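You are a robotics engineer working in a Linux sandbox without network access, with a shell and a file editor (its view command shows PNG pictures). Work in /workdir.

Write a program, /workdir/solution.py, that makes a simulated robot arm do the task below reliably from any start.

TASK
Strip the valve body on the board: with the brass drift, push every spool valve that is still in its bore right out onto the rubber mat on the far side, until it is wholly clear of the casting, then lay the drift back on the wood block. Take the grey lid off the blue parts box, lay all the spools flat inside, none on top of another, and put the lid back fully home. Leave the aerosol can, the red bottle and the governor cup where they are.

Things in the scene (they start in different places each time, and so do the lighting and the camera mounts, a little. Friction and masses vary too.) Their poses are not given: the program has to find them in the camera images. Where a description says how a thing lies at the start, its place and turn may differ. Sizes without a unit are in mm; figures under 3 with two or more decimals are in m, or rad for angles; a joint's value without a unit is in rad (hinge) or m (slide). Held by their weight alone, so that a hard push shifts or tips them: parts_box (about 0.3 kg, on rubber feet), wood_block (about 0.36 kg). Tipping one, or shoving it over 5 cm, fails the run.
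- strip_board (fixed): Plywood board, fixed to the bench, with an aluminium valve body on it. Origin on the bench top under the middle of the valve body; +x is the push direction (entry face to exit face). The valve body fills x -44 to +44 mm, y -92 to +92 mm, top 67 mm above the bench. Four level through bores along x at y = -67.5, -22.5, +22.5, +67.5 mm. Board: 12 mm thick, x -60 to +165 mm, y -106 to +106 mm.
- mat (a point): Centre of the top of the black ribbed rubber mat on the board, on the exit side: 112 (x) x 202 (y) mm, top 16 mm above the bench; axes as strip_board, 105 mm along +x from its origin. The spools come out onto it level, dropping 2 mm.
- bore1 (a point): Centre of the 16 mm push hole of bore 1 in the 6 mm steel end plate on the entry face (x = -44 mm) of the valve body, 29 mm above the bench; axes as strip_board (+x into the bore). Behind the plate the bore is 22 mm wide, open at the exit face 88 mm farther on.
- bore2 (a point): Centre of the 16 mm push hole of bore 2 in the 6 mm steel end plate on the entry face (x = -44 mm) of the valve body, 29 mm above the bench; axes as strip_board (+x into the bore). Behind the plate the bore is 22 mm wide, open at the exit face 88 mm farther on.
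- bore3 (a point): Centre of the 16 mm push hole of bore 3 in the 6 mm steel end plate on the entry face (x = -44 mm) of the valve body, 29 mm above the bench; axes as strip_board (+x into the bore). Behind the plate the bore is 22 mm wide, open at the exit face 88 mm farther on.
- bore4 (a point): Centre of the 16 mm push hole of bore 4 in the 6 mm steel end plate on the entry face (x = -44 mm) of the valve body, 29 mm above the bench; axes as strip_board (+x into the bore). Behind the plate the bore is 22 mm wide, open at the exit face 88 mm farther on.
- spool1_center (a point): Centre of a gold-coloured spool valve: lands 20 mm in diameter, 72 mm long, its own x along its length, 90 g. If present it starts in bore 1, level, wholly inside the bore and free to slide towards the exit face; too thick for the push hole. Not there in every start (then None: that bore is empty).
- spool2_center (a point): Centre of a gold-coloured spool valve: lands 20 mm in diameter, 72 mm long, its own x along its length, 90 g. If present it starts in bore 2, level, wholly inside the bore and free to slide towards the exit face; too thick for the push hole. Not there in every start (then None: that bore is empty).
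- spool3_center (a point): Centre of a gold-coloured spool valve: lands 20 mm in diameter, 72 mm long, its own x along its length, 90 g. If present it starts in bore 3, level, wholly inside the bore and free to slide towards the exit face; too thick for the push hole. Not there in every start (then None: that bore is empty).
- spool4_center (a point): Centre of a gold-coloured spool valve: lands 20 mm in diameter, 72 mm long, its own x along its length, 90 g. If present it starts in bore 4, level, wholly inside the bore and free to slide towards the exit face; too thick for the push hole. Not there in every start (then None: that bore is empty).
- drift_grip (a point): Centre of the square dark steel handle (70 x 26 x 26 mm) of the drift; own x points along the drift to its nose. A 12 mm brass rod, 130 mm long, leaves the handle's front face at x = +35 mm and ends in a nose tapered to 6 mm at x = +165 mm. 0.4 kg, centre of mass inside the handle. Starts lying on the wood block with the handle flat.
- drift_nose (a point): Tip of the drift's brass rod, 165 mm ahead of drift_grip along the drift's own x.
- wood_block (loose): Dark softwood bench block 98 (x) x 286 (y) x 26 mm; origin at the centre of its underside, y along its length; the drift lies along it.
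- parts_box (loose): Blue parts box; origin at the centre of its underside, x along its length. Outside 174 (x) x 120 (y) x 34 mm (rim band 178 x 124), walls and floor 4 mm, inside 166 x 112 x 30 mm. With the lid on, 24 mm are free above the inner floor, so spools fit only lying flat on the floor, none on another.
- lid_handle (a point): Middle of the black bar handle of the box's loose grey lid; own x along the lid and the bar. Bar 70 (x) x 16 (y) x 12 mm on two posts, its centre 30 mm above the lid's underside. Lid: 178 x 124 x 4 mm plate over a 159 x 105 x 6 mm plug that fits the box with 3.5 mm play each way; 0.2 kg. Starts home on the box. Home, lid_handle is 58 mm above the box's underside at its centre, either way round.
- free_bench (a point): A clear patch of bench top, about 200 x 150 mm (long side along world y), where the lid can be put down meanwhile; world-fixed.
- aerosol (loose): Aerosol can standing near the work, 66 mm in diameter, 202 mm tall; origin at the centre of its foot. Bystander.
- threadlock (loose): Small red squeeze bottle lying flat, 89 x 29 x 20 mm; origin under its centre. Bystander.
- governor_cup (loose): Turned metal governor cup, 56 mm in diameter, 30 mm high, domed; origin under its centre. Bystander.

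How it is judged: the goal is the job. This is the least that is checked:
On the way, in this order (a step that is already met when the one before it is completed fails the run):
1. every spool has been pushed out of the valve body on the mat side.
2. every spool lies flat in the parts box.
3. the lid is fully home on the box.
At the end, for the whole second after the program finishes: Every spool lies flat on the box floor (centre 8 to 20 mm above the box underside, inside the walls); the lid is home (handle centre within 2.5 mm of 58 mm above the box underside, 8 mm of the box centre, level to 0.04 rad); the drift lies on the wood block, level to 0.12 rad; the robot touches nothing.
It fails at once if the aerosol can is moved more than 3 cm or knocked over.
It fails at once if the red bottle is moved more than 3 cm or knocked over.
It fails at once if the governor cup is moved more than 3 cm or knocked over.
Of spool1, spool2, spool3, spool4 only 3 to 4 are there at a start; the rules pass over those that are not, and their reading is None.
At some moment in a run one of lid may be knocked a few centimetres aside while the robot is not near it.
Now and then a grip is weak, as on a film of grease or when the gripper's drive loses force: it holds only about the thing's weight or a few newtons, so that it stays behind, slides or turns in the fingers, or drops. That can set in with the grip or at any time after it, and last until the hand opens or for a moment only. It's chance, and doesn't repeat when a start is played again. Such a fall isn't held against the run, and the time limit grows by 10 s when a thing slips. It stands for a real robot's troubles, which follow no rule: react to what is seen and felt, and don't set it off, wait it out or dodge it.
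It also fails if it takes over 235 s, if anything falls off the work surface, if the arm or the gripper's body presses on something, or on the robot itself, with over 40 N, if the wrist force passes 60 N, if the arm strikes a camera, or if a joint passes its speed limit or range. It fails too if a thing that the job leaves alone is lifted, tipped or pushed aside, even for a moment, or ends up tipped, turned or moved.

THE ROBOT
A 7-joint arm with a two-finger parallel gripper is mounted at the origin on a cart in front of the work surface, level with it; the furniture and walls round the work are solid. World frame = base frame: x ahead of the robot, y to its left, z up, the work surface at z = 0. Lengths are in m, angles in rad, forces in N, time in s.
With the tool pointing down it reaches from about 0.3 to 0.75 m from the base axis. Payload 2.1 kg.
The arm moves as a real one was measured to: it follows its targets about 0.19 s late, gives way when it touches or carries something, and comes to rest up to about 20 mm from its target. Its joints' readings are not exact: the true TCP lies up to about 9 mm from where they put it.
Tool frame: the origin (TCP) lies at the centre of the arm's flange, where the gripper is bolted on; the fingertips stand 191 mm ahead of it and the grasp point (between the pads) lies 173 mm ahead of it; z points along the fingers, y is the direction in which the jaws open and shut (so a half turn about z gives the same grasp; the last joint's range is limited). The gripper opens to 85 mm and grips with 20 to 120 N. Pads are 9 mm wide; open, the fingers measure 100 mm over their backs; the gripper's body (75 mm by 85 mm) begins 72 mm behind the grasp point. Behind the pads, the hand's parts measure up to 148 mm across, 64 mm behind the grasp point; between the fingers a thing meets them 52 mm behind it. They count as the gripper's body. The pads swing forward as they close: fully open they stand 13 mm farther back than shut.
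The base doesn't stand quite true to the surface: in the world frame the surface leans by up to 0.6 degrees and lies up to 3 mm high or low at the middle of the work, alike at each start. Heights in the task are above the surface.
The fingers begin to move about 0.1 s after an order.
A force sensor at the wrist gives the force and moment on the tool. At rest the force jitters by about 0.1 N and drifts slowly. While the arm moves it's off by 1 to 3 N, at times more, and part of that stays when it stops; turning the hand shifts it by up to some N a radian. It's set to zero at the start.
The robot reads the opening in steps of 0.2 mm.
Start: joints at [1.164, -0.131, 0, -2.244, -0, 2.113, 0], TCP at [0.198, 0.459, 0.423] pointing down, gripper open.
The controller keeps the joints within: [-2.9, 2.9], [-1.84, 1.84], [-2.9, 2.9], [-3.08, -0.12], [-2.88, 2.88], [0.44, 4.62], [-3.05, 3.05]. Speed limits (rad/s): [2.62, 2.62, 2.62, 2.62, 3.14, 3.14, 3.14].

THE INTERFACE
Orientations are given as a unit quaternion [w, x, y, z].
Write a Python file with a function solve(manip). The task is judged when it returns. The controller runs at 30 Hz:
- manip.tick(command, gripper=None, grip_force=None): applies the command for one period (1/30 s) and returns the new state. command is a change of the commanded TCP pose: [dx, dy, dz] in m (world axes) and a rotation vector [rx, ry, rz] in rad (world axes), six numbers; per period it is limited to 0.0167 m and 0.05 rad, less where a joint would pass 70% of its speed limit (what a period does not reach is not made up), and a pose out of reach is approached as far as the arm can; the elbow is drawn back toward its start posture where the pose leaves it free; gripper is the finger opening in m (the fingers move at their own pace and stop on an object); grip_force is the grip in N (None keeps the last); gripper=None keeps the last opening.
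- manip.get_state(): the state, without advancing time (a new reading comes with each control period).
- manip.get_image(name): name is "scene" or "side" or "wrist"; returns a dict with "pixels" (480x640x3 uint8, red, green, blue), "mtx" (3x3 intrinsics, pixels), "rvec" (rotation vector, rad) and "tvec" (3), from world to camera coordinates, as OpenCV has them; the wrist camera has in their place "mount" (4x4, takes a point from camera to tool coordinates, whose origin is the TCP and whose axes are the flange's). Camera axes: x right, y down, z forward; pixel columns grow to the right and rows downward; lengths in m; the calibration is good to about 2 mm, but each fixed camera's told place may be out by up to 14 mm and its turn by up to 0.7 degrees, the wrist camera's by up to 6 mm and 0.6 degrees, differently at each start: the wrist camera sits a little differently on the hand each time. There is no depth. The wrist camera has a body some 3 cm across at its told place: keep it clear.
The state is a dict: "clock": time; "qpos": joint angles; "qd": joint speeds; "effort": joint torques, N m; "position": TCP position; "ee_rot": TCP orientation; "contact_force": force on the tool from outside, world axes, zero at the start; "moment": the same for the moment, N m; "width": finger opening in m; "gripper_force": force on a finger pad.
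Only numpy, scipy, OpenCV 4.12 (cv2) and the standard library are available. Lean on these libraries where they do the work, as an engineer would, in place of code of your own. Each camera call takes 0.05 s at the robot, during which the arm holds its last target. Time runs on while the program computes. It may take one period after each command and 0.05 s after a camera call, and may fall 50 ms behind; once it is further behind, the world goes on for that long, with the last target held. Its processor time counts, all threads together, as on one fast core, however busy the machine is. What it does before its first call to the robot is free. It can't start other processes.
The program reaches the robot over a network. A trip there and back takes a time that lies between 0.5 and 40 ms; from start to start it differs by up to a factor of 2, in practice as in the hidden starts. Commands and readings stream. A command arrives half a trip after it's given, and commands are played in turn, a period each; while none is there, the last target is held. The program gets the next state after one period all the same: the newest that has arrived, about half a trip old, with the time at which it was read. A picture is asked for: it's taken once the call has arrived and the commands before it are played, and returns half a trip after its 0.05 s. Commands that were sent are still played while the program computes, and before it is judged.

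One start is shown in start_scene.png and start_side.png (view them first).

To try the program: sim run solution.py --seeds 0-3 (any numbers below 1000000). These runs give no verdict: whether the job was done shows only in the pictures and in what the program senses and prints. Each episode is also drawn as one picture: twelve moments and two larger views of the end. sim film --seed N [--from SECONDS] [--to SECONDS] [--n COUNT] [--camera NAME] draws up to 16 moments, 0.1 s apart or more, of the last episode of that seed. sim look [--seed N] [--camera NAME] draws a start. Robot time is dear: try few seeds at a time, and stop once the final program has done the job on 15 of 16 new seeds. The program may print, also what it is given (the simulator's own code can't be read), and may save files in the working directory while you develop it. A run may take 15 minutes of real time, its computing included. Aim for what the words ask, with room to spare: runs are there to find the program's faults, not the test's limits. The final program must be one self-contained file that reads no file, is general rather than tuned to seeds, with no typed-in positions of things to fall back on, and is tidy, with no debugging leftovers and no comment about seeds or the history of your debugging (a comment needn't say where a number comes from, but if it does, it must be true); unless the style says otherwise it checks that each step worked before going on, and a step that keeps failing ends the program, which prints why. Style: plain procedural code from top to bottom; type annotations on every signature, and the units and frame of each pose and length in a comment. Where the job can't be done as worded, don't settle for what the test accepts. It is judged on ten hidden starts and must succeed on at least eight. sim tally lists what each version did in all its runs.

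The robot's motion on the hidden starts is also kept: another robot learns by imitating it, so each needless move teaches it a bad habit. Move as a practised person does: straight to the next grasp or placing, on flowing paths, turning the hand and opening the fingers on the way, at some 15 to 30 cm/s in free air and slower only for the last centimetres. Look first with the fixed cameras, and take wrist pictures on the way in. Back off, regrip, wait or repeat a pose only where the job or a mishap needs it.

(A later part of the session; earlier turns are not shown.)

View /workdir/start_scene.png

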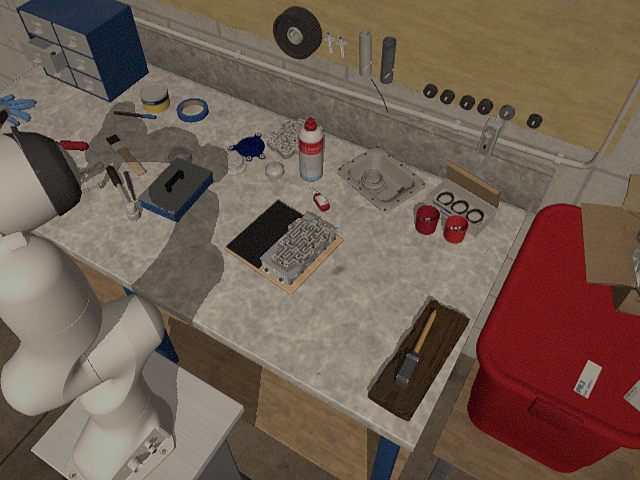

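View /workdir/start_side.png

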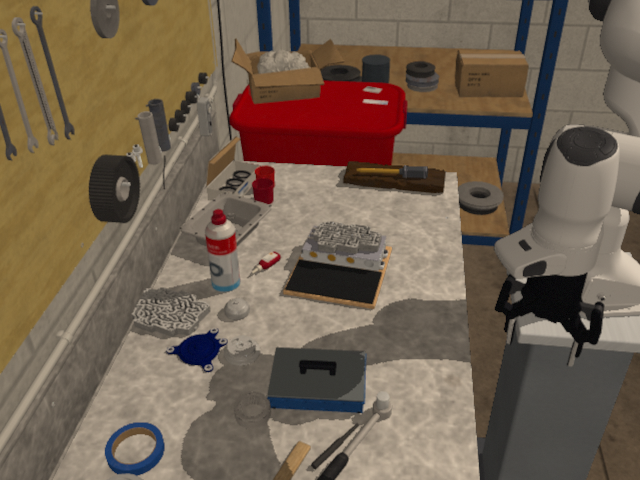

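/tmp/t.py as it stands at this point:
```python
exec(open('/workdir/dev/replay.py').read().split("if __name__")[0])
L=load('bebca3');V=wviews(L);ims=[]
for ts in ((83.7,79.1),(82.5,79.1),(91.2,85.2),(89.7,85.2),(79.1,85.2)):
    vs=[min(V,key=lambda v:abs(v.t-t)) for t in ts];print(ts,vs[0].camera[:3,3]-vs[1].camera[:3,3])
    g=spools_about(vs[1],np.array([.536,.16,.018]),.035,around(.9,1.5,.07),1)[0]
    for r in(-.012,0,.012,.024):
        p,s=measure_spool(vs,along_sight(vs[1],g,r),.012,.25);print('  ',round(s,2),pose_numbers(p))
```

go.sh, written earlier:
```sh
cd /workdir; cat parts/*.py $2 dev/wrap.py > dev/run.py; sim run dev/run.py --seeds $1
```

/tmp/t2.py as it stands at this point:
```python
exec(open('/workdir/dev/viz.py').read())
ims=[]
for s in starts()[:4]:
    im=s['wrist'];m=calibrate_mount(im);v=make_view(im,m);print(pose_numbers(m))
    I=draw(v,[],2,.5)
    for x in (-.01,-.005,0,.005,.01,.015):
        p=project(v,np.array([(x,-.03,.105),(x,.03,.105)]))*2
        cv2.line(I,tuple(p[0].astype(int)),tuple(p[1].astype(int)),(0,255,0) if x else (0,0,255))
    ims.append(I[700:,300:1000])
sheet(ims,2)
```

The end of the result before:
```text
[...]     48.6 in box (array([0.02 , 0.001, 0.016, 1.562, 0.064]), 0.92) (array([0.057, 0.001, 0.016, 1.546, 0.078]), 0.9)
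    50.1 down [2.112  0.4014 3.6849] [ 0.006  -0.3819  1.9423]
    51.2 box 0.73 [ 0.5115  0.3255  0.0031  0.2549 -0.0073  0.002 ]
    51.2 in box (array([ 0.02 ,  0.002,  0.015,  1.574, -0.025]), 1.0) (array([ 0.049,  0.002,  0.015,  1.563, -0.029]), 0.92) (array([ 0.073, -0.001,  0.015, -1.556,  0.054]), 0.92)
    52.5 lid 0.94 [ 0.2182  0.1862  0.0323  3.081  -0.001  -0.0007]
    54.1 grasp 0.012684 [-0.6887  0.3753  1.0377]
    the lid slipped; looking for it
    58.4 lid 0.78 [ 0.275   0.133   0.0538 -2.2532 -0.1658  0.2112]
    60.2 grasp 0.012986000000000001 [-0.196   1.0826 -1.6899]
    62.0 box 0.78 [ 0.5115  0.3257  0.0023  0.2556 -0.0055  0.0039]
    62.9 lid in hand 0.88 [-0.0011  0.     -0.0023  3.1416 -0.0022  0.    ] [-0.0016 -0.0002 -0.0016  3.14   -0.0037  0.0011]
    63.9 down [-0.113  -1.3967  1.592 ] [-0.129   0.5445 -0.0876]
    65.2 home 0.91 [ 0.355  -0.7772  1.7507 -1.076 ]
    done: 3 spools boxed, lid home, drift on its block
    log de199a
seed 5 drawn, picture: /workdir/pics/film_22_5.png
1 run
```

```bash
cd /workdir; bash dev/go.sh 106,108,109,127 | grep -v ' cal \|rings 1.0' | cut -c1-200
```

```text
seed 106: ran (60.92 s, 1.1 s of it while the program computed)
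  peaks (forces smoothed over 0.04 s; joint_speed as a share of its limit): {'wrist_N': 12.07, 'joint_speed': 0.48}
  printed:
    0 bores [ 0.78  0.54  0.51 -0.06]
    3.9 sight 0.96 [-7.4858 -8.6489  3.5789 41.17   -6.724  -7.9184]
    4.2 sight 0.97 [ -2.235    3.9064  -0.8434 -10.1403   1.1246   1.3454]
    5.3 drift high 0.9830508474576272 [ 0.4019 -0.3509  0.0406 -0.3064  0.0045  0.0007]
    5.8 drift low 0.9661016949152542 [-0.3237  0.2062  0.0398 -1.9703 -0.0002 -0.0002]
    7.2 grasp 0.021593 [0.2409 0.4591 0.2158]
    7.2 held 0.96875 [-0.0166 -0.0003 -0.0087  0.0068 -0.0014 -0.    ]
    9.9 sight 0.94 [ 2.2298  2.4833 -2.2641 -3.7267 -0.2805  0.3711]
    9.9 pitches [0.14   0.14   0.14   0.1127 0.0886 0.0747]
    13.1 push [0.0225 0.0297] 0.0944564209968591 [ 0.3926 -1.8841  1.6662] [-0.0017  0.0029 -0.001 ]
    17.1 push [-0.0225  0.0297] 0.09461598800335956 [-0.1706 -0.604   1.0867] [-0.001   0.0029 -0.0014]
    21.1 push [-0.0675  0.0297] 0.0944336499875381 [-0.5418 -1.47    2.2939] [-0.0014  0.003  -0.0016]
    24.7 down [0.2165 2.0612 2.5954] [-0.1301  1.78    0.0961]
    25.6 laid 0.9791666666666666 [ 0.0013 -0.0013  0.0018 -0.0074  0.0003  0.    ]
    28.5 lid 0.84 [ 0.2769  0.1087  0.0617 -1.4381 -0.062  -0.0032]
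    30.2 grasp 0.012533 [0.2571 0.1607 0.4072]
    30.2 park 0.25583978454898143 [0.365  0.025  0.     1.5708 0.     0.    ]
    33.3 down [-0.0433  1.1005  1.7645] [-1.7135 -2.11    2.2958]
    35.4 sight 0.89 [ 0.0759  0.3113  0.6669 -3.4794 -4.5184  0.0752]
    35.4 spool 0.98 [ 0.0885 -0.0694  0.0259 -0.0356  0.0049 -0.0059]
    36.7 grasp 0.01661 [ 1.1652 -0.3291  1.4557]
    38.1 box 0.81 [ 0.4474  0.2647  0.0033  0.2286  0.0068 -0.0005]
    39.2 down [2.188  0.4899 9.723 ] [-0.9728 -1.0531  5.9057]
    41.1 sight 0.96 [ 0.5589 -0.0862 -0.2682 -0.8104 -2.3337  1.0946]
    41.1 spool 1.0 [ 0.0891 -0.0236  0.0257 -0.029   0.005  -0.006 ]
    42.4 grasp 0.01661 [ 0.1737 -0.7634  1.1216]
    43.8 box 0.78 [0.4475 0.2643 0.003  0.2291 0.0056 0.0005]
    43.8 in box (array([ 0.054, -0.001,  0.014, -1.578, -0.049]), 0.98)
    44.8 down [-0.2351  0.3853  0.8054] [ 0.7512  0.6064 -0.6613]
    46.6 sight 0.94 [ 0.2129  0.046  -0.4562 -0.2557 -2.5124 -4.5427]
    46.6 spool 0.76 [ 0.0882  0.022   0.0259  0.0052  0.0054 -0.0057]
    47.9 grasp 0.01661 [0.0161 0.2362 1.3639]
    49.2 box 0.85 [0.4472 0.264  0.003  0.2283 0.0023 0.0014]
    49.2 in box (array([ 0.021, -0.001,  0.014,  1.556,  0.065]), 0.98) (array([ 0.059, -0.001,  0.015, -1.546,  0.074]), 0.9)
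    50.3 down [ 0.5035 -0.0653  1.4738] [-0.1152  0.3437 -0.3801]
    51.4 box 0.96 [0.4464 0.2652 0.0012 0.2292 0.0032 0.0076]
    51.4 in box (array([ 0.059, -0.001,  0.013, -1.558,  0.039]), 0.96) (array([ 0.021, -0.001,  0.012, -1.57 ,  0.026]), 0.98) (array([-0.013, -0.002,  0.012, -1.571,  0.01 ]), 1.0)
    52.8 lid 0.92 [ 0.0106  0.2224  0.0301  3.0447 -0.0019  0.0142]
    54.7 grasp 0.012684 [-0.8393  1.1928  0.0286]
    57.1 lid in hand 0.84 [-0.0012  0.     -0.004   3.1416 -0.002   0.    ] [-0.0006 -0.     -0.005   3.1399 -0.0039  0.0009]
    58.1 down [0.216  0.5693 1.1378] [ 0.1771  0.7726 -0.7299]
    59.4 home 0.79 [-0.1983 -0.276   1.9293  0.6742]
    done: 3 spools boxed, lid home, drift on its block
    log 8f37d5
seed 108: ran (66.74 s, 1.3 s of it while the program computed)
  peaks (forces smoothed over 0.04 s; joint_speed as a share of its limit): {'wrist_N': 14.74, 'joint_speed': 0.4}
  printed:
    0 bores [0.66 0.81 0.84 0.75]
    3.4 sight 1.0 [  6.1329 -26.4708   3.1856  30.1664  -3.4441 -12.4394]
    3.6 sight 0.97 [ 0.9847  3.8523 -1.0425  7.771  -0.5755 -0.4147]
    4.4 drift high 0.940677966101695 [ 0.5744 -0.3276  0.0389  1.1908 -0.0057 -0.0023]
    5.0 drift low 0.940677966101695 [-0.3083 -0.0526  0.0393 -0.3013  0.0004  0.0002]
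    6.3 grasp 0.021744000000000003 [ 0.2193 -0.9677  1.4269]
    6.3 held 0.9795918367346939 [-0.0157  0.0002 -0.008  -0.011  -0.0023  0.    ]
    7.6 rings 0.97 [428.  312.2]
    7.6 sight 0.92 [-1.0841  2.4573 -3.1827  0.8542 -0.4332 -1.0188]
    7.6 pitches [0.07  0.07  0.025 0.025 0.025 0.025]
    8.7 rings 0.97 [428.  312.1]
    10.8 push [-0.0675  0.0293] 0.09525414728914317 [-0.4504 -0.42    0.6713] [ 0.0001  0.0012 -0.0001]
    10.8 rings 0.94 [427.9 312.2]
    14.7 push [-0.0225  0.0293] 0.09506957419942154 [ 0.0626 -1.0678  0.997 ] [-0.      0.0015 -0.0003]
    14.7 rings 0.94 [427.9 312.3]
    16.5 rings 0.97 [428.  312.2]
    18.6 push [0.0225 0.0293] 0.09510752751989623 [-0.3529 -0.8351  0.2405] [-0.0002  0.002  -0.0005]
    18.6 rings 0.94 [427.9 312.2]
    22.6 push [0.0675 0.0293] 0.09524960638683025 [ 0.346  -0.234   2.0765] [-0.0005  0.0023 -0.0005]
    22.6 rings 0.91 [427.9 312.3]
    26.4 down [0.3514 0.7672 3.1135] [0.1939 0.8998 0.9165]
    27.4 laid 0.9591836734693877 [-0.0006 -0.0005  0.004  -0.0087 -0.006   0.    ]
    30.1 lid 0.9 [ 0.2908  0.05    0.0598 -1.7213 -0.0003  0.008 ]
    31.8 grasp 0.012684 [0.1591 0.9253 1.0741]
    31.8 park 0.31949884468514334 [0.355  0.1    0.     1.5708 0.     0.    ]
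    34.6 down [ 1.5821 -0.267   3.2367] [-1.5266 -0.9796  4.4251]
    36.6 sight 0.87 [ 0.7933  1.2894 -0.5606  3.3335 -5.9297  3.1646]
    36.6 spool 0.88 [ 0.0883 -0.0664  0.0258  0.0245  0.006   0.0031]
    38.0 grasp 0.01661 [ 0.561  -0.0375  1.1958]
    39.3 box 0.72 [ 0.5145  0.282   0.0034 -0.2168  0.0007  0.0074]
    40.2 down [-0.2336 -0.7572  1.8126] [ 0.0549 -0.3262 -0.4651]
    42.0 sight 0.96 [-0.7569  0.2154 -0.8606  2.0064 -4.8913  3.3917]
    42.0 spool 0.8 [ 0.088  -0.0218  0.0259  0.0136  0.007   0.0025]
    43.4 grasp 0.01661 [-0.1388  0.8333  2.1576]
    44.7 box 0.81 [ 0.5155  0.2809  0.004  -0.2176  0.0007  0.0076]
    44.7 in box (array([ 0.051, -0.001,  0.014,  1.546,  0.084]), 0.86)
    45.7 down [-0.772   0.5279  1.7001] [ 0.3058  0.2118 -0.7789]
    47.5 sight 0.96 [ 0.8396 -0.1728 -0.4007  1.0842 -6.0515 -0.5512]
    47.5 spool 0.98 [0.0897 0.0226 0.0257 0.0133 0.0077 0.0025]
    48.8 grasp 0.01661 [-0.2343  0.4225  2.3468]
    50.1 box 0.84 [ 0.515   0.2823  0.0039 -0.2184 -0.0027  0.009 ]
    50.1 in box (array([ 0.051, -0.   ,  0.015, -1.56 ,  0.06 ]), 0.62) (array([ 0.017,  0.   ,  0.014, -1.581, -0.065]), 0.88)
    51.2 down [-0.3637 -0.5028  1.6382] [ 0.7454 -0.589  -0.3406]
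    53.0 sight 0.96 [-0.313  -0.1216 -0.993   2.4484 -8.4022 -4.6243]
    53.0 spool 1.0 [0.0896 0.0674 0.0257 0.0226 0.0081 0.0027]
    54.3 grasp 0.01661 [0.044  0.4514 2.5175]
    55.6 box 0.83 [ 0.5149  0.2809  0.0041 -0.2195 -0.0054  0.0086]
    55.6 in box (array([ 0.019,  0.   ,  0.014, -1.551,  0.076]), 0.94) (array([ 0.052, -0.   ,  0.014,  1.53 ,  0.075]), 0.96) (array([-0.017, -0.001,  0.014, -1.569, -0.051]), 0.86)
    56.7 down [-0.0012 -1.5661  1.3767] [ 0.6556 -0.0825 -0.5228]
    57.8 box 0.99 [ 0.5148  0.2808  0.0038 -0.2183 -0.0025  0.0107]
    57.8 in box (array([ 0.019, -0.001,  0.01 ,  1.562,  0.007]), 1.0) (array([ 0.053, -0.002,  0.01 ,  1.557,  0.019]), 1.0) (array([-0.051, -0.002,  0.01 , -1.572, -0.01 ]), 0.88) (array([-0.017, -0
    59.2 lid 0.91 [ 0.0776  0.1692  0.0322 -3.1388  0.0163  0.0208]
    60.9 grasp 0.012533 [-0.0664  1.2051  1.2752]
    63.0 lid in hand 0.82 [-0.0012  0.     -0.0053 -3.1416 -0.0027  0.    ] [-0.0013 -0.     -0.0069 -3.1404 -0.0034  0.0007]
    63.9 down [0.5775 0.5307 1.3684] [ 0.1121 -0.0696 -0.4301]
    65.3 home 0.94 [-1.1754  0.6842  2.545   1.0244]
    done: 4 spools boxed, lid home, drift on its block
    log b1feb7
seed 109: ran (70.04 s, 1.44 s of it while the program computed)
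  peaks (forces smoothed over 0.04 s; joint_speed as a share of its limit): {'wrist_N': 20.48, 'joint_speed': 0.42}
  printed:
    0 bores [0.85 0.86 0.8  0.62]
    3.9 sight 0.99 [-17.7855  -7.3885   1.8752   6.3999 -10.3684 -13.1934]
    4.2 sight 1.0 [-0.6026  3.8222 -1.1373  0.5325 -1.7599  0.5582]
    5.3 drift high 0.8813559322033898 [ 0.4033 -0.4395  0.0397 -0.0199 -0.0012  0.006 ]
    5.8 drift low 0.923728813559322 [-0.377   0.1771  0.0425 -1.6185  0.      0.    ]
    7.2 grasp 0.021593 [-1.1589 -1.2386  0.9057]
    7.2 held 0.9361702127659575 [-0.0157  0.     -0.0089 -0.0123 -0.0055  0.0001]
    9.6 sight 0.92 [ 1.8138  2.4643 -2.0214 -0.0089 -0.1692  0.6607]
    9.6 pitches [0.025 0.025 0.025 0.025 0.025 0.025]
    12.7 push [0.0675 0.0293] 0.0952302557973449 [-0.0428 -1.6053 -0.0273] [ 0.0009  0.0014 -0.    ]
    16.6 push [0.0225 0.0293] 0.0950818803808792 [0.3194 0.303  0.5166] [ 0.0001  0.0009 -0.0004]
    20.5 push [-0.0225  0.0293] 0.0953030176181035 [-0.4881 -0.6111  0.0891] [-0.      0.0007 -0.0004]
    24.4 push [-0.0675  0.0293] 0.09544418306571531 [-0.4295 -0.2535  0.0145] [ 0.0002  0.0006 -0.0003]
    28.1 down [-0.5778  1.1859  2.4396] [-1.4694  0.734   0.0054]
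    29.0 laid 0.9479166666666666 [ 0.0014 -0.001   0.0018 -0.0077 -0.0052  0.    ]
    32.1 lid 0.96 [ 0.3336  0.0786  0.0611 -1.7764  0.0005  0.009 ]
    33.7 grasp 0.012684 [-0.2058  0.6883  1.4419]
    33.7 park 0.24439589321194125 [0.37   0.08   0.     1.5708 0.     0.    ]
    36.5 down [1.0059 1.0117 3.1184] [ 1.1329 -2.0018  3.4938]
    38.6 sight 0.88 [ 1.2247  1.2603 -1.2157  0.0134 -8.9752  0.9896]
    38.6 spool 0.72 [ 0.0847 -0.0663  0.026   0.0057  0.0028 -0.0013]
    39.9 grasp 0.01661 [-0.3459  0.13    1.5249]
    41.5 box 0.75 [ 0.4859  0.2763  0.0029 -0.1782  0.0054  0.0011]
    42.5 down [-0.7276  0.0887  1.3388] [ 0.8613 -0.6203 -0.7452]
    44.4 sight 0.95 [ 0.5197 -0.0114 -0.5503 -0.106  -4.9776  1.3261]
    44.4 spool 1.0 [ 0.0886 -0.022   0.0258 -0.0018  0.0037 -0.0025]
    45.8 grasp 0.01661 [-0.2804  0.3464  1.3103]
    47.3 box 0.81 [ 0.4859  0.2757  0.0031 -0.1801  0.0031  0.0027]
    47.3 in box (array([0.051, 0.003, 0.016, 1.556, 0.068]), 0.92)
    48.3 down [ 0.0613 -0.5806  1.4803] [ 0.0402 -0.7778 -0.8448]
    50.2 sight 0.96 [ 0.3609 -0.1991 -0.2184  0.3775 -4.6236 -4.25  ]
    50.2 spool 1.0 [ 0.0886  0.0227  0.0257 -0.0052  0.0044 -0.0027]
    51.6 grasp 0.01661 [-0.4964  0.4323  1.7544]
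    53.2 box 0.84 [ 0.4855  0.2759  0.0033 -0.1798 -0.0012  0.0024]
    53.2 in box (array([ 0.018, -0.002,  0.015, -1.58 , -0.054]), 1.0) (array([0.052, 0.003, 0.015, 1.54 , 0.075]), 0.88)
    54.3 down [ 0.5386 -1.6875  0.931 ] [ 1.4136 -1.295   0.0159]
    56.2 sight 0.92 [ 0.2227 -0.2203 -0.4641  1.0194 -5.2589 -8.8027]
    56.2 spool 1.0 [ 0.0885  0.0692  0.0257 -0.009   0.005  -0.0019]
    57.6 grasp 0.01661 [-0.3835  0.0044  1.5754]
    59.1 box 0.71 [ 0.4848  0.2763  0.0033 -0.1787 -0.0027  0.0023]
    59.1 in box (array([ 0.018, -0.002,  0.015, -1.58 , -0.039]), 0.84) (array([-0.016, -0.002,  0.015, -1.576, -0.037]), 0.92) (array([0.052, 0.004, 0.015, 1.544, 0.052]), 1.0)
    60.2 down [ 0.8777 -1.6329  1.3214] [ 1.1172 -0.2903 -0.9159]
    61.4 box 0.92 [ 0.4837  0.2774  0.0018 -0.1779 -0.0031  0.0095]
    61.4 in box (array([-0.015, -0.003,  0.01 , -1.572, -0.021]), 1.0) (array([-0.049, -0.002,  0.011, -1.564, -0.018]), 1.0) (array([ 0.018, -0.002,  0.01 ,  1.56 ,  0.043]), 1.0) (array([0.052, 0.00
    62.6 lid 0.92 [ 0.1378  0.1962  0.0303  3.1133 -0.0002  0.0014]
    64.2 grasp 0.012684 [0.1877 0.8114 1.5618]
    66.3 lid in hand 0.92 [-0.0008  0.     -0.0056  3.1416 -0.0017  0.    ] [-0.0009 -0.0001 -0.0061  3.1414 -0.0026  0.0006]
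    67.2 down [1.1257 1.0484 1.5088] [-0.518  -0.2907  0.5891]
    68.6 home 0.9 [0.2007 0.8079 2.6663 0.3043]
    done: 4 spools boxed, lid home, drift on its block
    log cd2bca
seed 127: ran (74.08 s, 1.08 s of it while the program computed)
  peaks (forces smoothed over 0.04 s; joint_speed as a share of its limit): {'wrist_N': 17.42, 'joint_speed': 0.41}
  printed:
    0 bores [0.79 0.73 1.03 0.89]
    3.3 sight 0.95 [ -4.3549 -29.4518  -2.1826   5.6728   0.8234   2.6136]
    3.6 sight 0.86 [-1.3303  6.2897  5.9344  7.6388 -0.3482 -1.6846]
    4.5 drift high 0.8813559322033898 [ 0.6154 -0.3164  0.0391  3.0694  0.0061 -0.007 ]
    5.0 drift low 0.9576271186440678 [-0.3278  0.0317  0.0427  1.3606 -0.0008 -0.    ]
    6.3 grasp 0.021593 [1.7384 2.0134 1.4322]
    6.3 held 0.8586956521739131 [-0.0179 -0.0001 -0.0095 -0.0008 -0.0035  0.    ]
    8.5 sight 0.94 [ 5.1479  0.1872 -4.2     0.3465 -0.5136  0.9572]
    8.5 pitches [0.0833 0.0833 0.0833 0.0833 0.0833 0.0747]
    11.8 push [0.0675 0.0297] 0.09430234644354972 [-0.5398 -0.5439  3.0193] [-0.001   0.0026 -0.0015]
    15.8 push [0.0225 0.0297] 0.09444294126260165 [-1.0079 -0.7549  2.5623] [-0.0008  0.0026 -0.0013]
    19.8 push [-0.0225  0.0297] 0.0944038746481793 [-1.4972 -0.897   2.4259] [-0.0005  0.0026 -0.0012]
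    23.7 push [-0.0675  0.0297] 0.09407115493238015 [-1.496  -1.0573  2.4835] [-0.0001  0.0031 -0.0009]
    27.4 down [-0.6297  0.6794  3.1922] [-0.5913  1.3881  1.0342]
    28.3 laid 0.9489795918367347 [ 0.001  -0.0003  0.0042 -0.0105 -0.0056  0.    ]
    31.1 lid 0.97 [ 0.2924  0.1551  0.0633 -1.5643 -0.0012  0.0202]
    32.8 grasp 0.012835000000000001 [ 0.2982 -0.7039  0.5363]
    32.8 park 0.24301714049194958 [0.38   0.065  0.     1.5708 0.     0.    ]
    35.9 down [1.091  1.4083 4.5193] [-2.5157 -2.6691  7.5586]
    38.1 sight 0.28 [-2.7419  1.1615 -1.8842  5.3807 -1.2959  0.1566]
    38.1 spool 0.56 [ 0.0892 -0.0642  0.0258  0.1019 -0.0003  0.0126]
    39.4 grasp 0.01661 [ 0.5437 -1.2716  1.3658]
    40.9 box 0.64 [ 0.4061  0.2934  0.0018  0.1649 -0.0055  0.0108]
    41.9 down [ 0.1591 -0.9946  1.4781] [ 0.733  -1.262  -0.6156]
    43.9 sight 0.85 [ 4.4327  2.1773 -1.653   2.9343 -8.6893  0.2775]
    43.9 spool 0.96 [ 0.085  -0.0197  0.026   0.0763  0.0004  0.0059]
    45.4 grasp 0.01661 [0.1454 0.5867 1.65  ]
    46.9 box 0.82 [ 0.4067  0.2871  0.0023  0.161  -0.008   0.0128]
    46.9 in box (array([ 0.053, -0.002,  0.015, -1.575,  0.   ]), 0.76)
    47.9 down [ 0.8292 -0.7198  1.6245] [ 0.7297 -1.1046 -0.2868]
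    49.9 sight 0.88 [ 0.4361  0.0148  0.4414  2.1434 -4.5883 -0.9456]
    49.9 spool 0.96 [0.0858 0.0247 0.0259 0.0704 0.0018 0.0047]
    51.6 grasp 0.01661 [0.358  0.5004 1.5275]
    53.1 box 0.73 [ 0.4071  0.2871  0.0031  0.1614 -0.0078  0.0113]
    53.1 in box (array([ 0.02 ,  0.001,  0.014, -1.569, -0.003]), 0.76) (array([ 0.053,  0.   ,  0.021, -1.566,  0.042]), 1.0)
    54.1 down [ 0.5038 -1.1553  1.408 ] [-0.313  -1.053   0.2207]
    55.9 sight 0.82 [ 0.1229  0.1149  1.2811  1.3575 -4.8357 -0.8972]
    55.9 spool 1.0 [0.0864 0.0697 0.0259 0.0728 0.0026 0.0057]
    57.7 grasp 0.01661 [0.0513 0.7892 1.2516]
    59.2 box 0.66 [ 0.4072  0.2868  0.0045  0.1592 -0.0107  0.0097]
    59.2 in box (array([-0.012,  0.002,  0.02 , -1.562,  0.057]), 0.94) (array([ 0.022,  0.003,  0.018, -1.568,  0.006]), 0.76) (array([ 0.053, -0.   ,  0.02 , -1.554,  0.061]), 1.0)
    60.2 down [ 0.4636 -1.8192  0.9139] [ 0.7874 -0.1343 -0.1876]
    61.4 box 0.88 [ 0.4099  0.2832  0.0063  0.1587 -0.0095  0.0114]
    61.4 in box (array([-0.012,  0.003,  0.022, -1.568, -0.012]), 0.98) (array([ 0.023,  0.003,  0.02 , -1.551,  0.058]), 0.56) (array([-0.046,  0.002,  0.02 , -1.566, -0.015]), 1.0) (array([ 0.056, -
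    a spool is missing; looking for it
    61.4 stray scene 0.06091216951608658 [ 0.672 -0.296  0.016  0.9    0.     0.   ]
    61.4 stray side 0.5857609510421753 [ 0.648 -0.344  0.016 -1.5    0.     0.   ]
    65.3    spool fit 0.15 [ 0.6787 -0.3071  0.0087  0.0362 -0.2091 -0.0027]
    65.3    spool fit 0.24 [ 0.6766 -0.3111  0.0154  0.0505  0.0109  0.0002]
    65.3    spool fit 0.24 [ 0.6749 -0.3096  0.0216  0.0502  0.1263  0.0025]
    65.3    spool fit 0.0 [ 0.6741 -0.3081  0.04    0.01    0.      0.    ]
    a spool is missing; looking for it
    65.3 stray scene 0.047563470900058746 [ 0.54  -0.276  0.016 -0.1    0.     0.   ]
    65.3 stray side 0.055962204933166504 [ 0.62  -0.344  0.016 -0.5    0.     0.   ]
    stopped: a spool fell and no camera sees it
    log b31fb2
seed 106 drawn, picture: /workdir/pics/film_26_106.png
seed 108 drawn, picture: /workdir/pics/film_26_108.png
seed 109 drawn, picture: /workdir/pics/film_26_109.png
seed 127 drawn, picture: /workdir/pics/film_26_127.png
4 run
```

```bash
cd /workdir; export OPENBLAS_NUM_THREADS=1; sim tally | tail -2; cat > /tmp/t.py <<'E'
exec(open('/workdir/dev/viz.py').read())
L=load('b31fb2');V=wviews(L)
print([n for n in L['notes'] if n[0]=='in box'][-1]);[print(*n) for n in L['notes'] if n[0]=='  cal']
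sheet([draw(min(V,key=lambda v:abs(v.t-t)),[],2) for t in (3.1,38.1,59.2,61.4)],2)
E
python3 /tmp/t.py
```

View /workdir/pics/m.png

View /workdir/pics/film_26_127.png

```text
version 14, dev/run.py: 4 runs, on seeds 106,108-109,127; peak wrist force 20 N, highest fall 0 mm, largest shift of a thing to be left alone 0 mm
The program as it stands hasn't run.
('in box', (array([-0.012,  0.003,  0.022, -1.568, -0.012]), 0.98), (array([ 0.023,  0.003,  0.02 , -1.551,  0.058]), 0.56), (array([-0.046,  0.002,  0.02 , -1.566, -0.015]), 1.0), (array([ 0.056, -0.009,  0.018, -1.56 ,  0.038]), 0.26))
  cal 0.6 [ 0.     -0.002  -0.      0.0011 -0.     -0.0004  0.0005] [ 0.6087  0.0171 -0.0006  1.7435  0.0001  0.    ]
  cal 21.3 [ 0.      0.0093 -0.0011  0.0056  0.0129  0.0028  0.0277] [ 0.6018  0.0151 -0.0015  1.7105 -0.0055 -0.0078]
  cal 0.7 [0.     0.0121 0.0014 0.0069 0.0129 0.0038 0.0286] [ 0.6022  0.0162 -0.0015  1.7118  0.0002 -0.007 ]
  cal 7.2 [0.     0.0108 0.012  0.0101 0.0197 0.0094 0.0182] [ 0.6068  0.0278  0.0005  1.7299 -0.001  -0.0125]
  cal 1.3 [0.     0.0124 0.0141 0.0119 0.0185 0.0088 0.0196] [ 0.6071  0.0286  0.0006  1.732  -0.0041 -0.0083]
  cal 8.6 [0.     0.0067 0.0023 0.0066 0.0148 0.0016 0.0147] [ 0.6029  0.0222  0.0007  1.7285 -0.0009 -0.0058]
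  cal 1.5 [0.     0.006  0.0028 0.0063 0.0144 0.0012 0.0152] [ 0.6028  0.0225  0.0011  1.729  -0.002  -0.0042]
  cal 1.5 [ 0.      0.0071  0.002   0.0084  0.0156 -0.0009  0.014 ] [ 0.6029  0.0223  0.0014  1.7292 -0.0023 -0.0046]
  cal 1.0 [ 0.      0.006   0.0026  0.0078  0.0152 -0.0012  0.0145] [ 0.6027  0.0226  0.0018  1.7296 -0.0028 -0.0036]
  cal 3.4 [ 0.      0.0059  0.0003  0.0109  0.0169 -0.0049  0.0135] [ 0.6029  0.0216  0.0031  1.7278 -0.0031 -0.0055]
  cal 0.6 [ 0.      0.0049  0.0007  0.0104  0.0165 -0.0051  0.0138] [ 0.6028  0.0218  0.0034  1.7282 -0.0033 -0.0049]
  cal 2.5 [ 0.      0.0043  0.0008  0.0099  0.0164 -0.0052  0.0139] [ 0.6027  0.0218  0.0036  1.7282 -0.0038 -0.0038]
```

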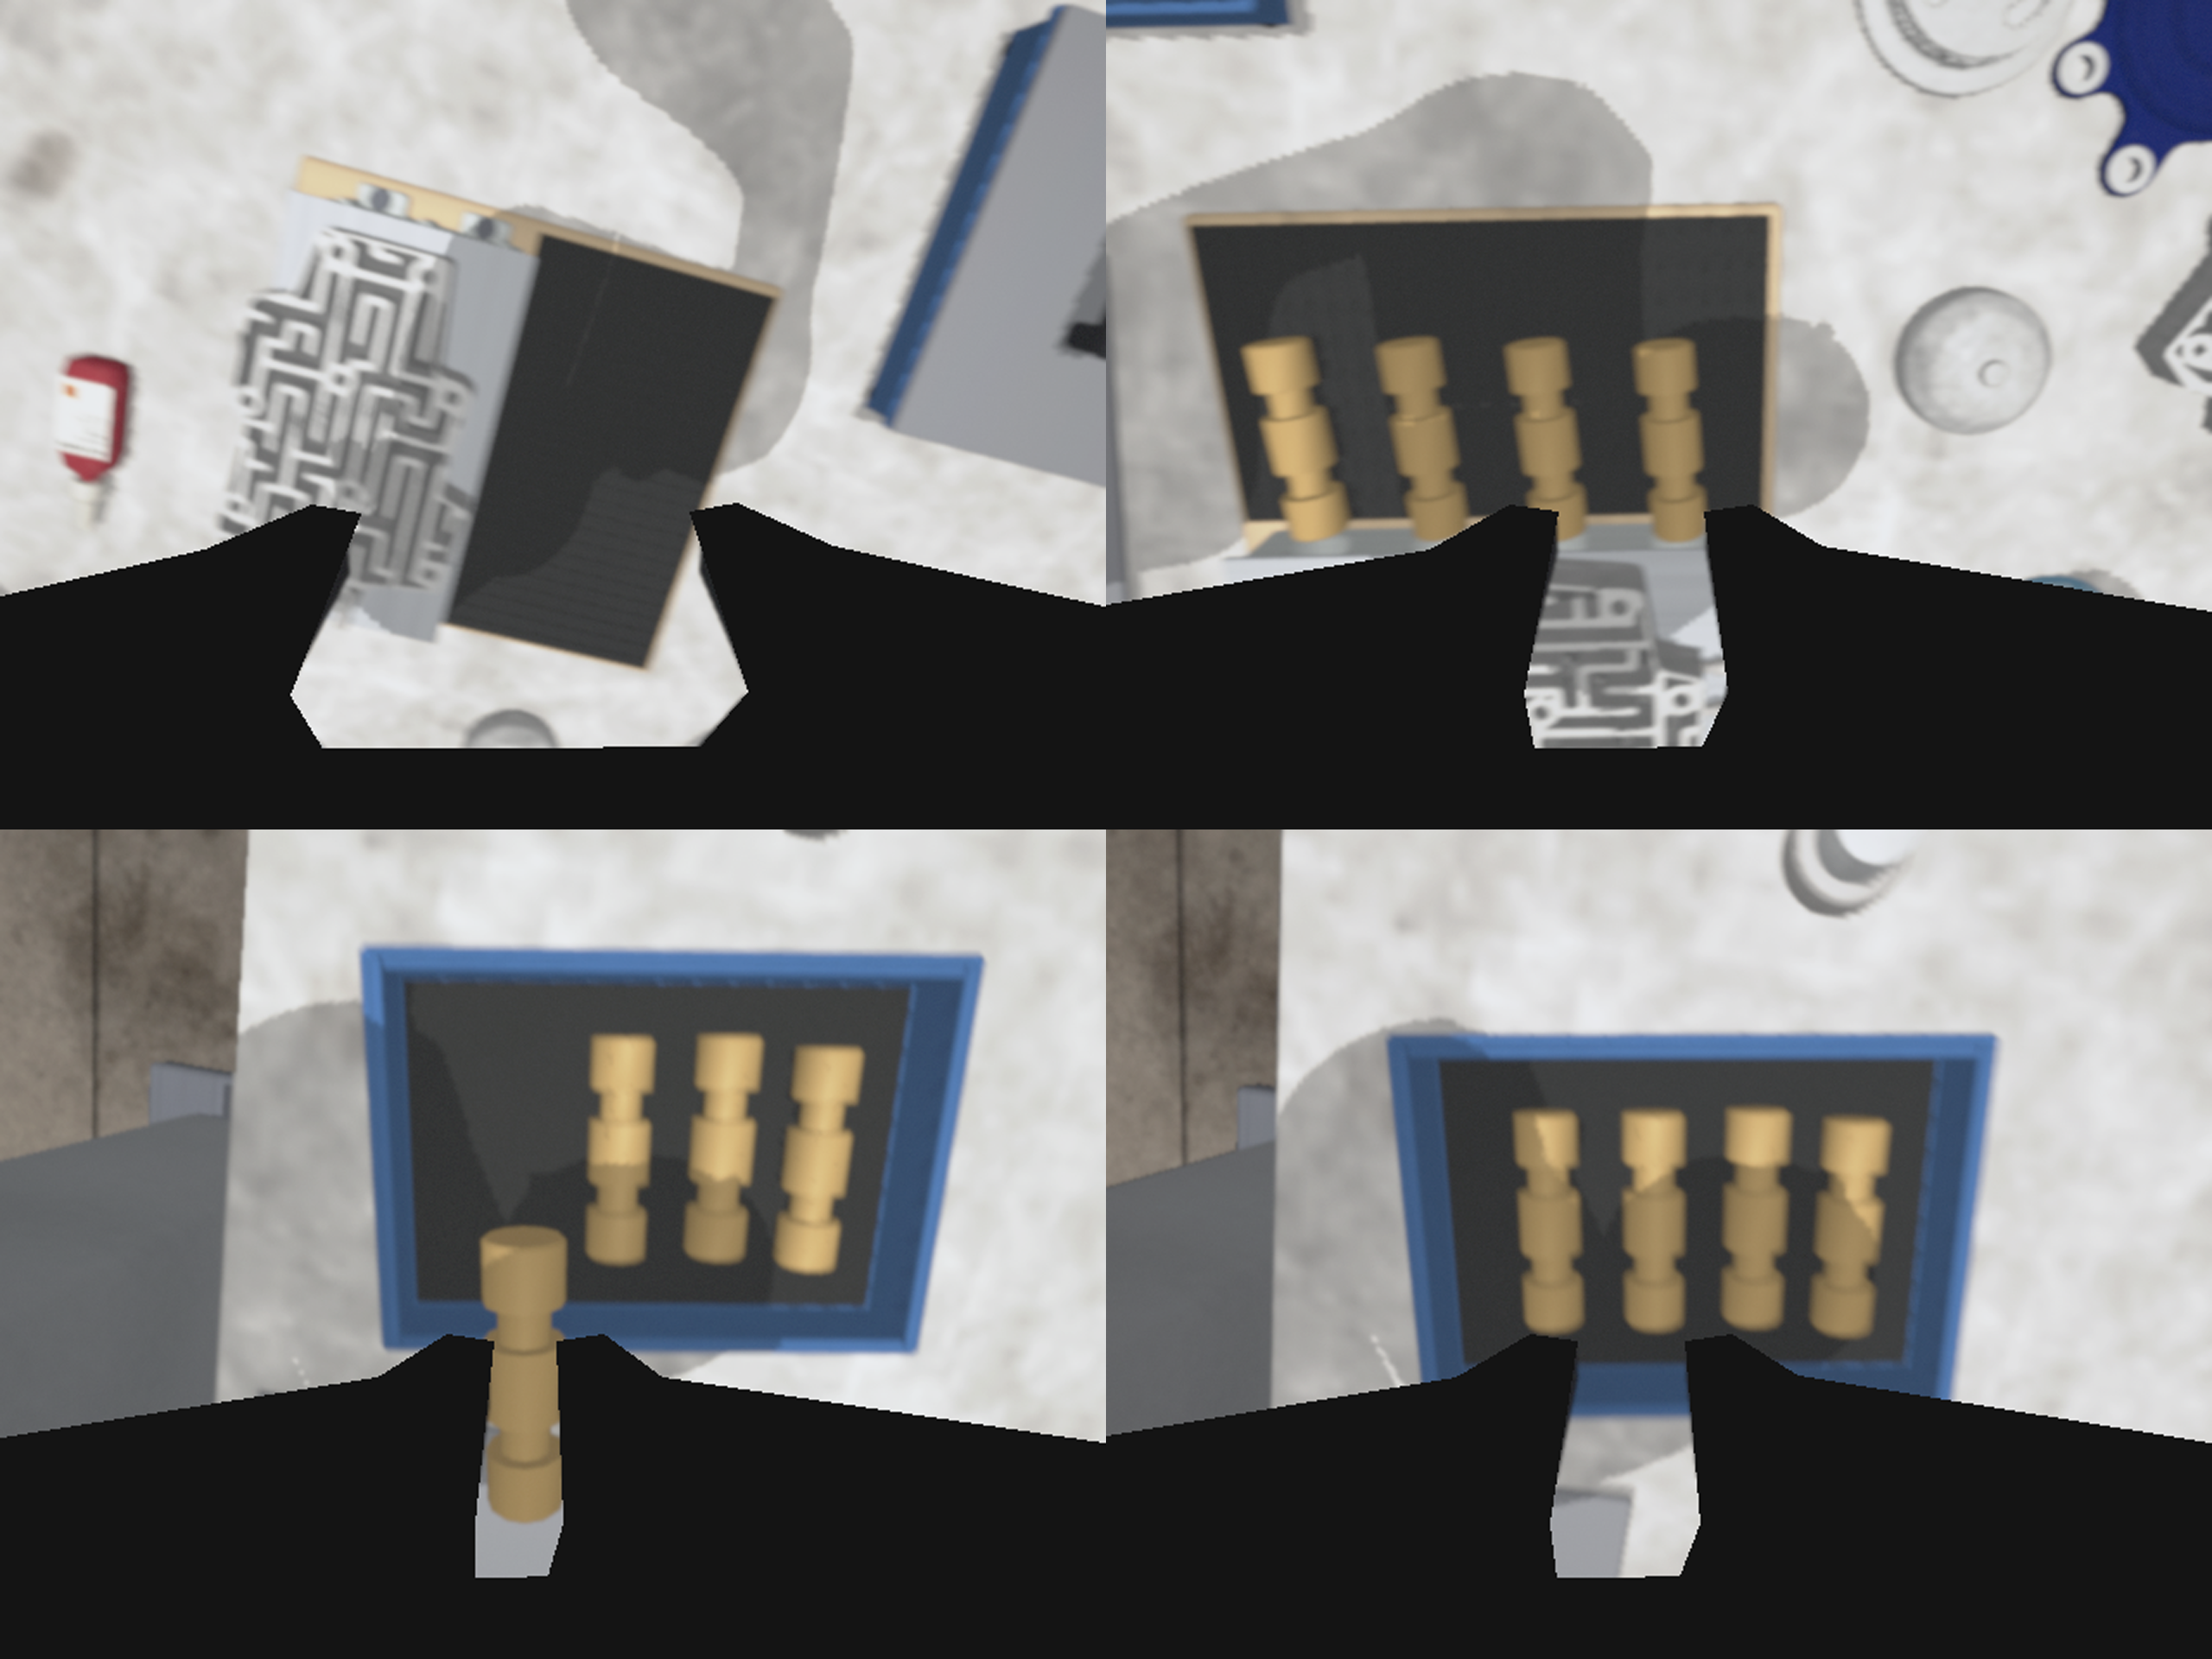

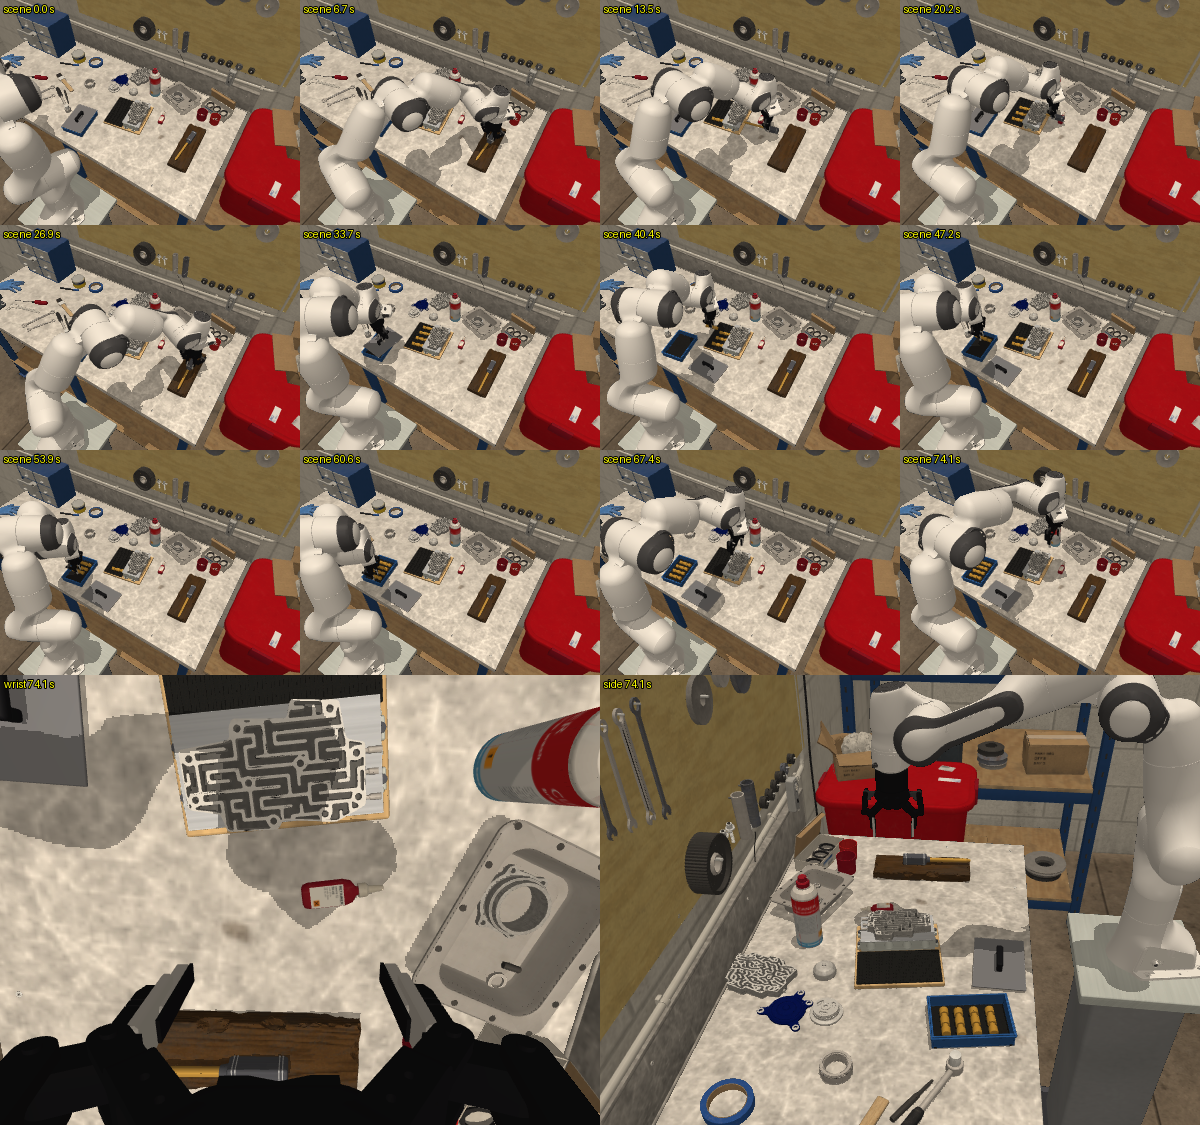

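```bash
cd /workdir; export OPENBLAS_NUM_THREADS=1; cat > /tmp/t.py <<'E'
exec(open('/workdir/dev/viz.py').read())
L=load('8f37d5');V=wviews(L);curves(L,36,41)
ims=[draw(min(V,key=lambda v:abs(v.t-t)),[],1) for t in (28.5,35.4,38.1,43.8)]
sheet(ims,2)
L=load('b31fb2');V=wviews(L);v=min(V,key=lambda v:abs(v.t-61.4))
box=make_pose(.4099,.2832,.0045,.1587);u=v
for i in range(5):
    p,s=search(u,SPOOL_PATCHES,apply(box,[0,0,.014]),(.09,.07),around(.1587,1.5,.157),.003)
    p2,s2=search(u,SPOOL_PATCHES,p[:3,3],.012,around(yaw_of(p),.12,.04),.0015)
    print(s,pose_numbers(invert(box)@p),s2,pose_numbers(invert(box)@p2),measure_spool([v],p2,.01,.1)[1]);u=blanked(u,cuboid(p,(.036,.009,.004)))
E
python3 /tmp/t.py
```

View /workdir/pics/m.png

View /workdir/pics/m2.png

```text
0.8490781784057617 [-0.0118  0.0019  0.014  -1.5     0.      0.    ] 0.9281832575798035 [-0.0121  0.0004  0.014  -1.58    0.      0.    ] 0.6
0.8346991539001465 [-0.0483  0.0017  0.014  -1.5     0.      0.    ] 0.9348701238632202 [-0.0471 -0.0001  0.014  -1.58    0.      0.    ] 1.0
0.8293334245681763 [ 0.0242 -0.0008  0.014  -1.5     0.      0.    ] 0.9110819101333618 [ 0.0229  0.0009  0.014  -1.58    0.      0.    ] 0.62
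0.7930383682250977 [ 0.0568 -0.006   0.014  -1.5     0.      0.    ] 0.8839633464813232 [ 0.0558 -0.0028  0.014  -1.62    0.      0.    ] 0.44
0.23923325538635254 [ 0.0323  0.0313  0.014  -0.087   0.      0.    ] 0.26125839352607727 [0.0311 0.033  0.014  0.033  0.     0.    ] 0.0
```

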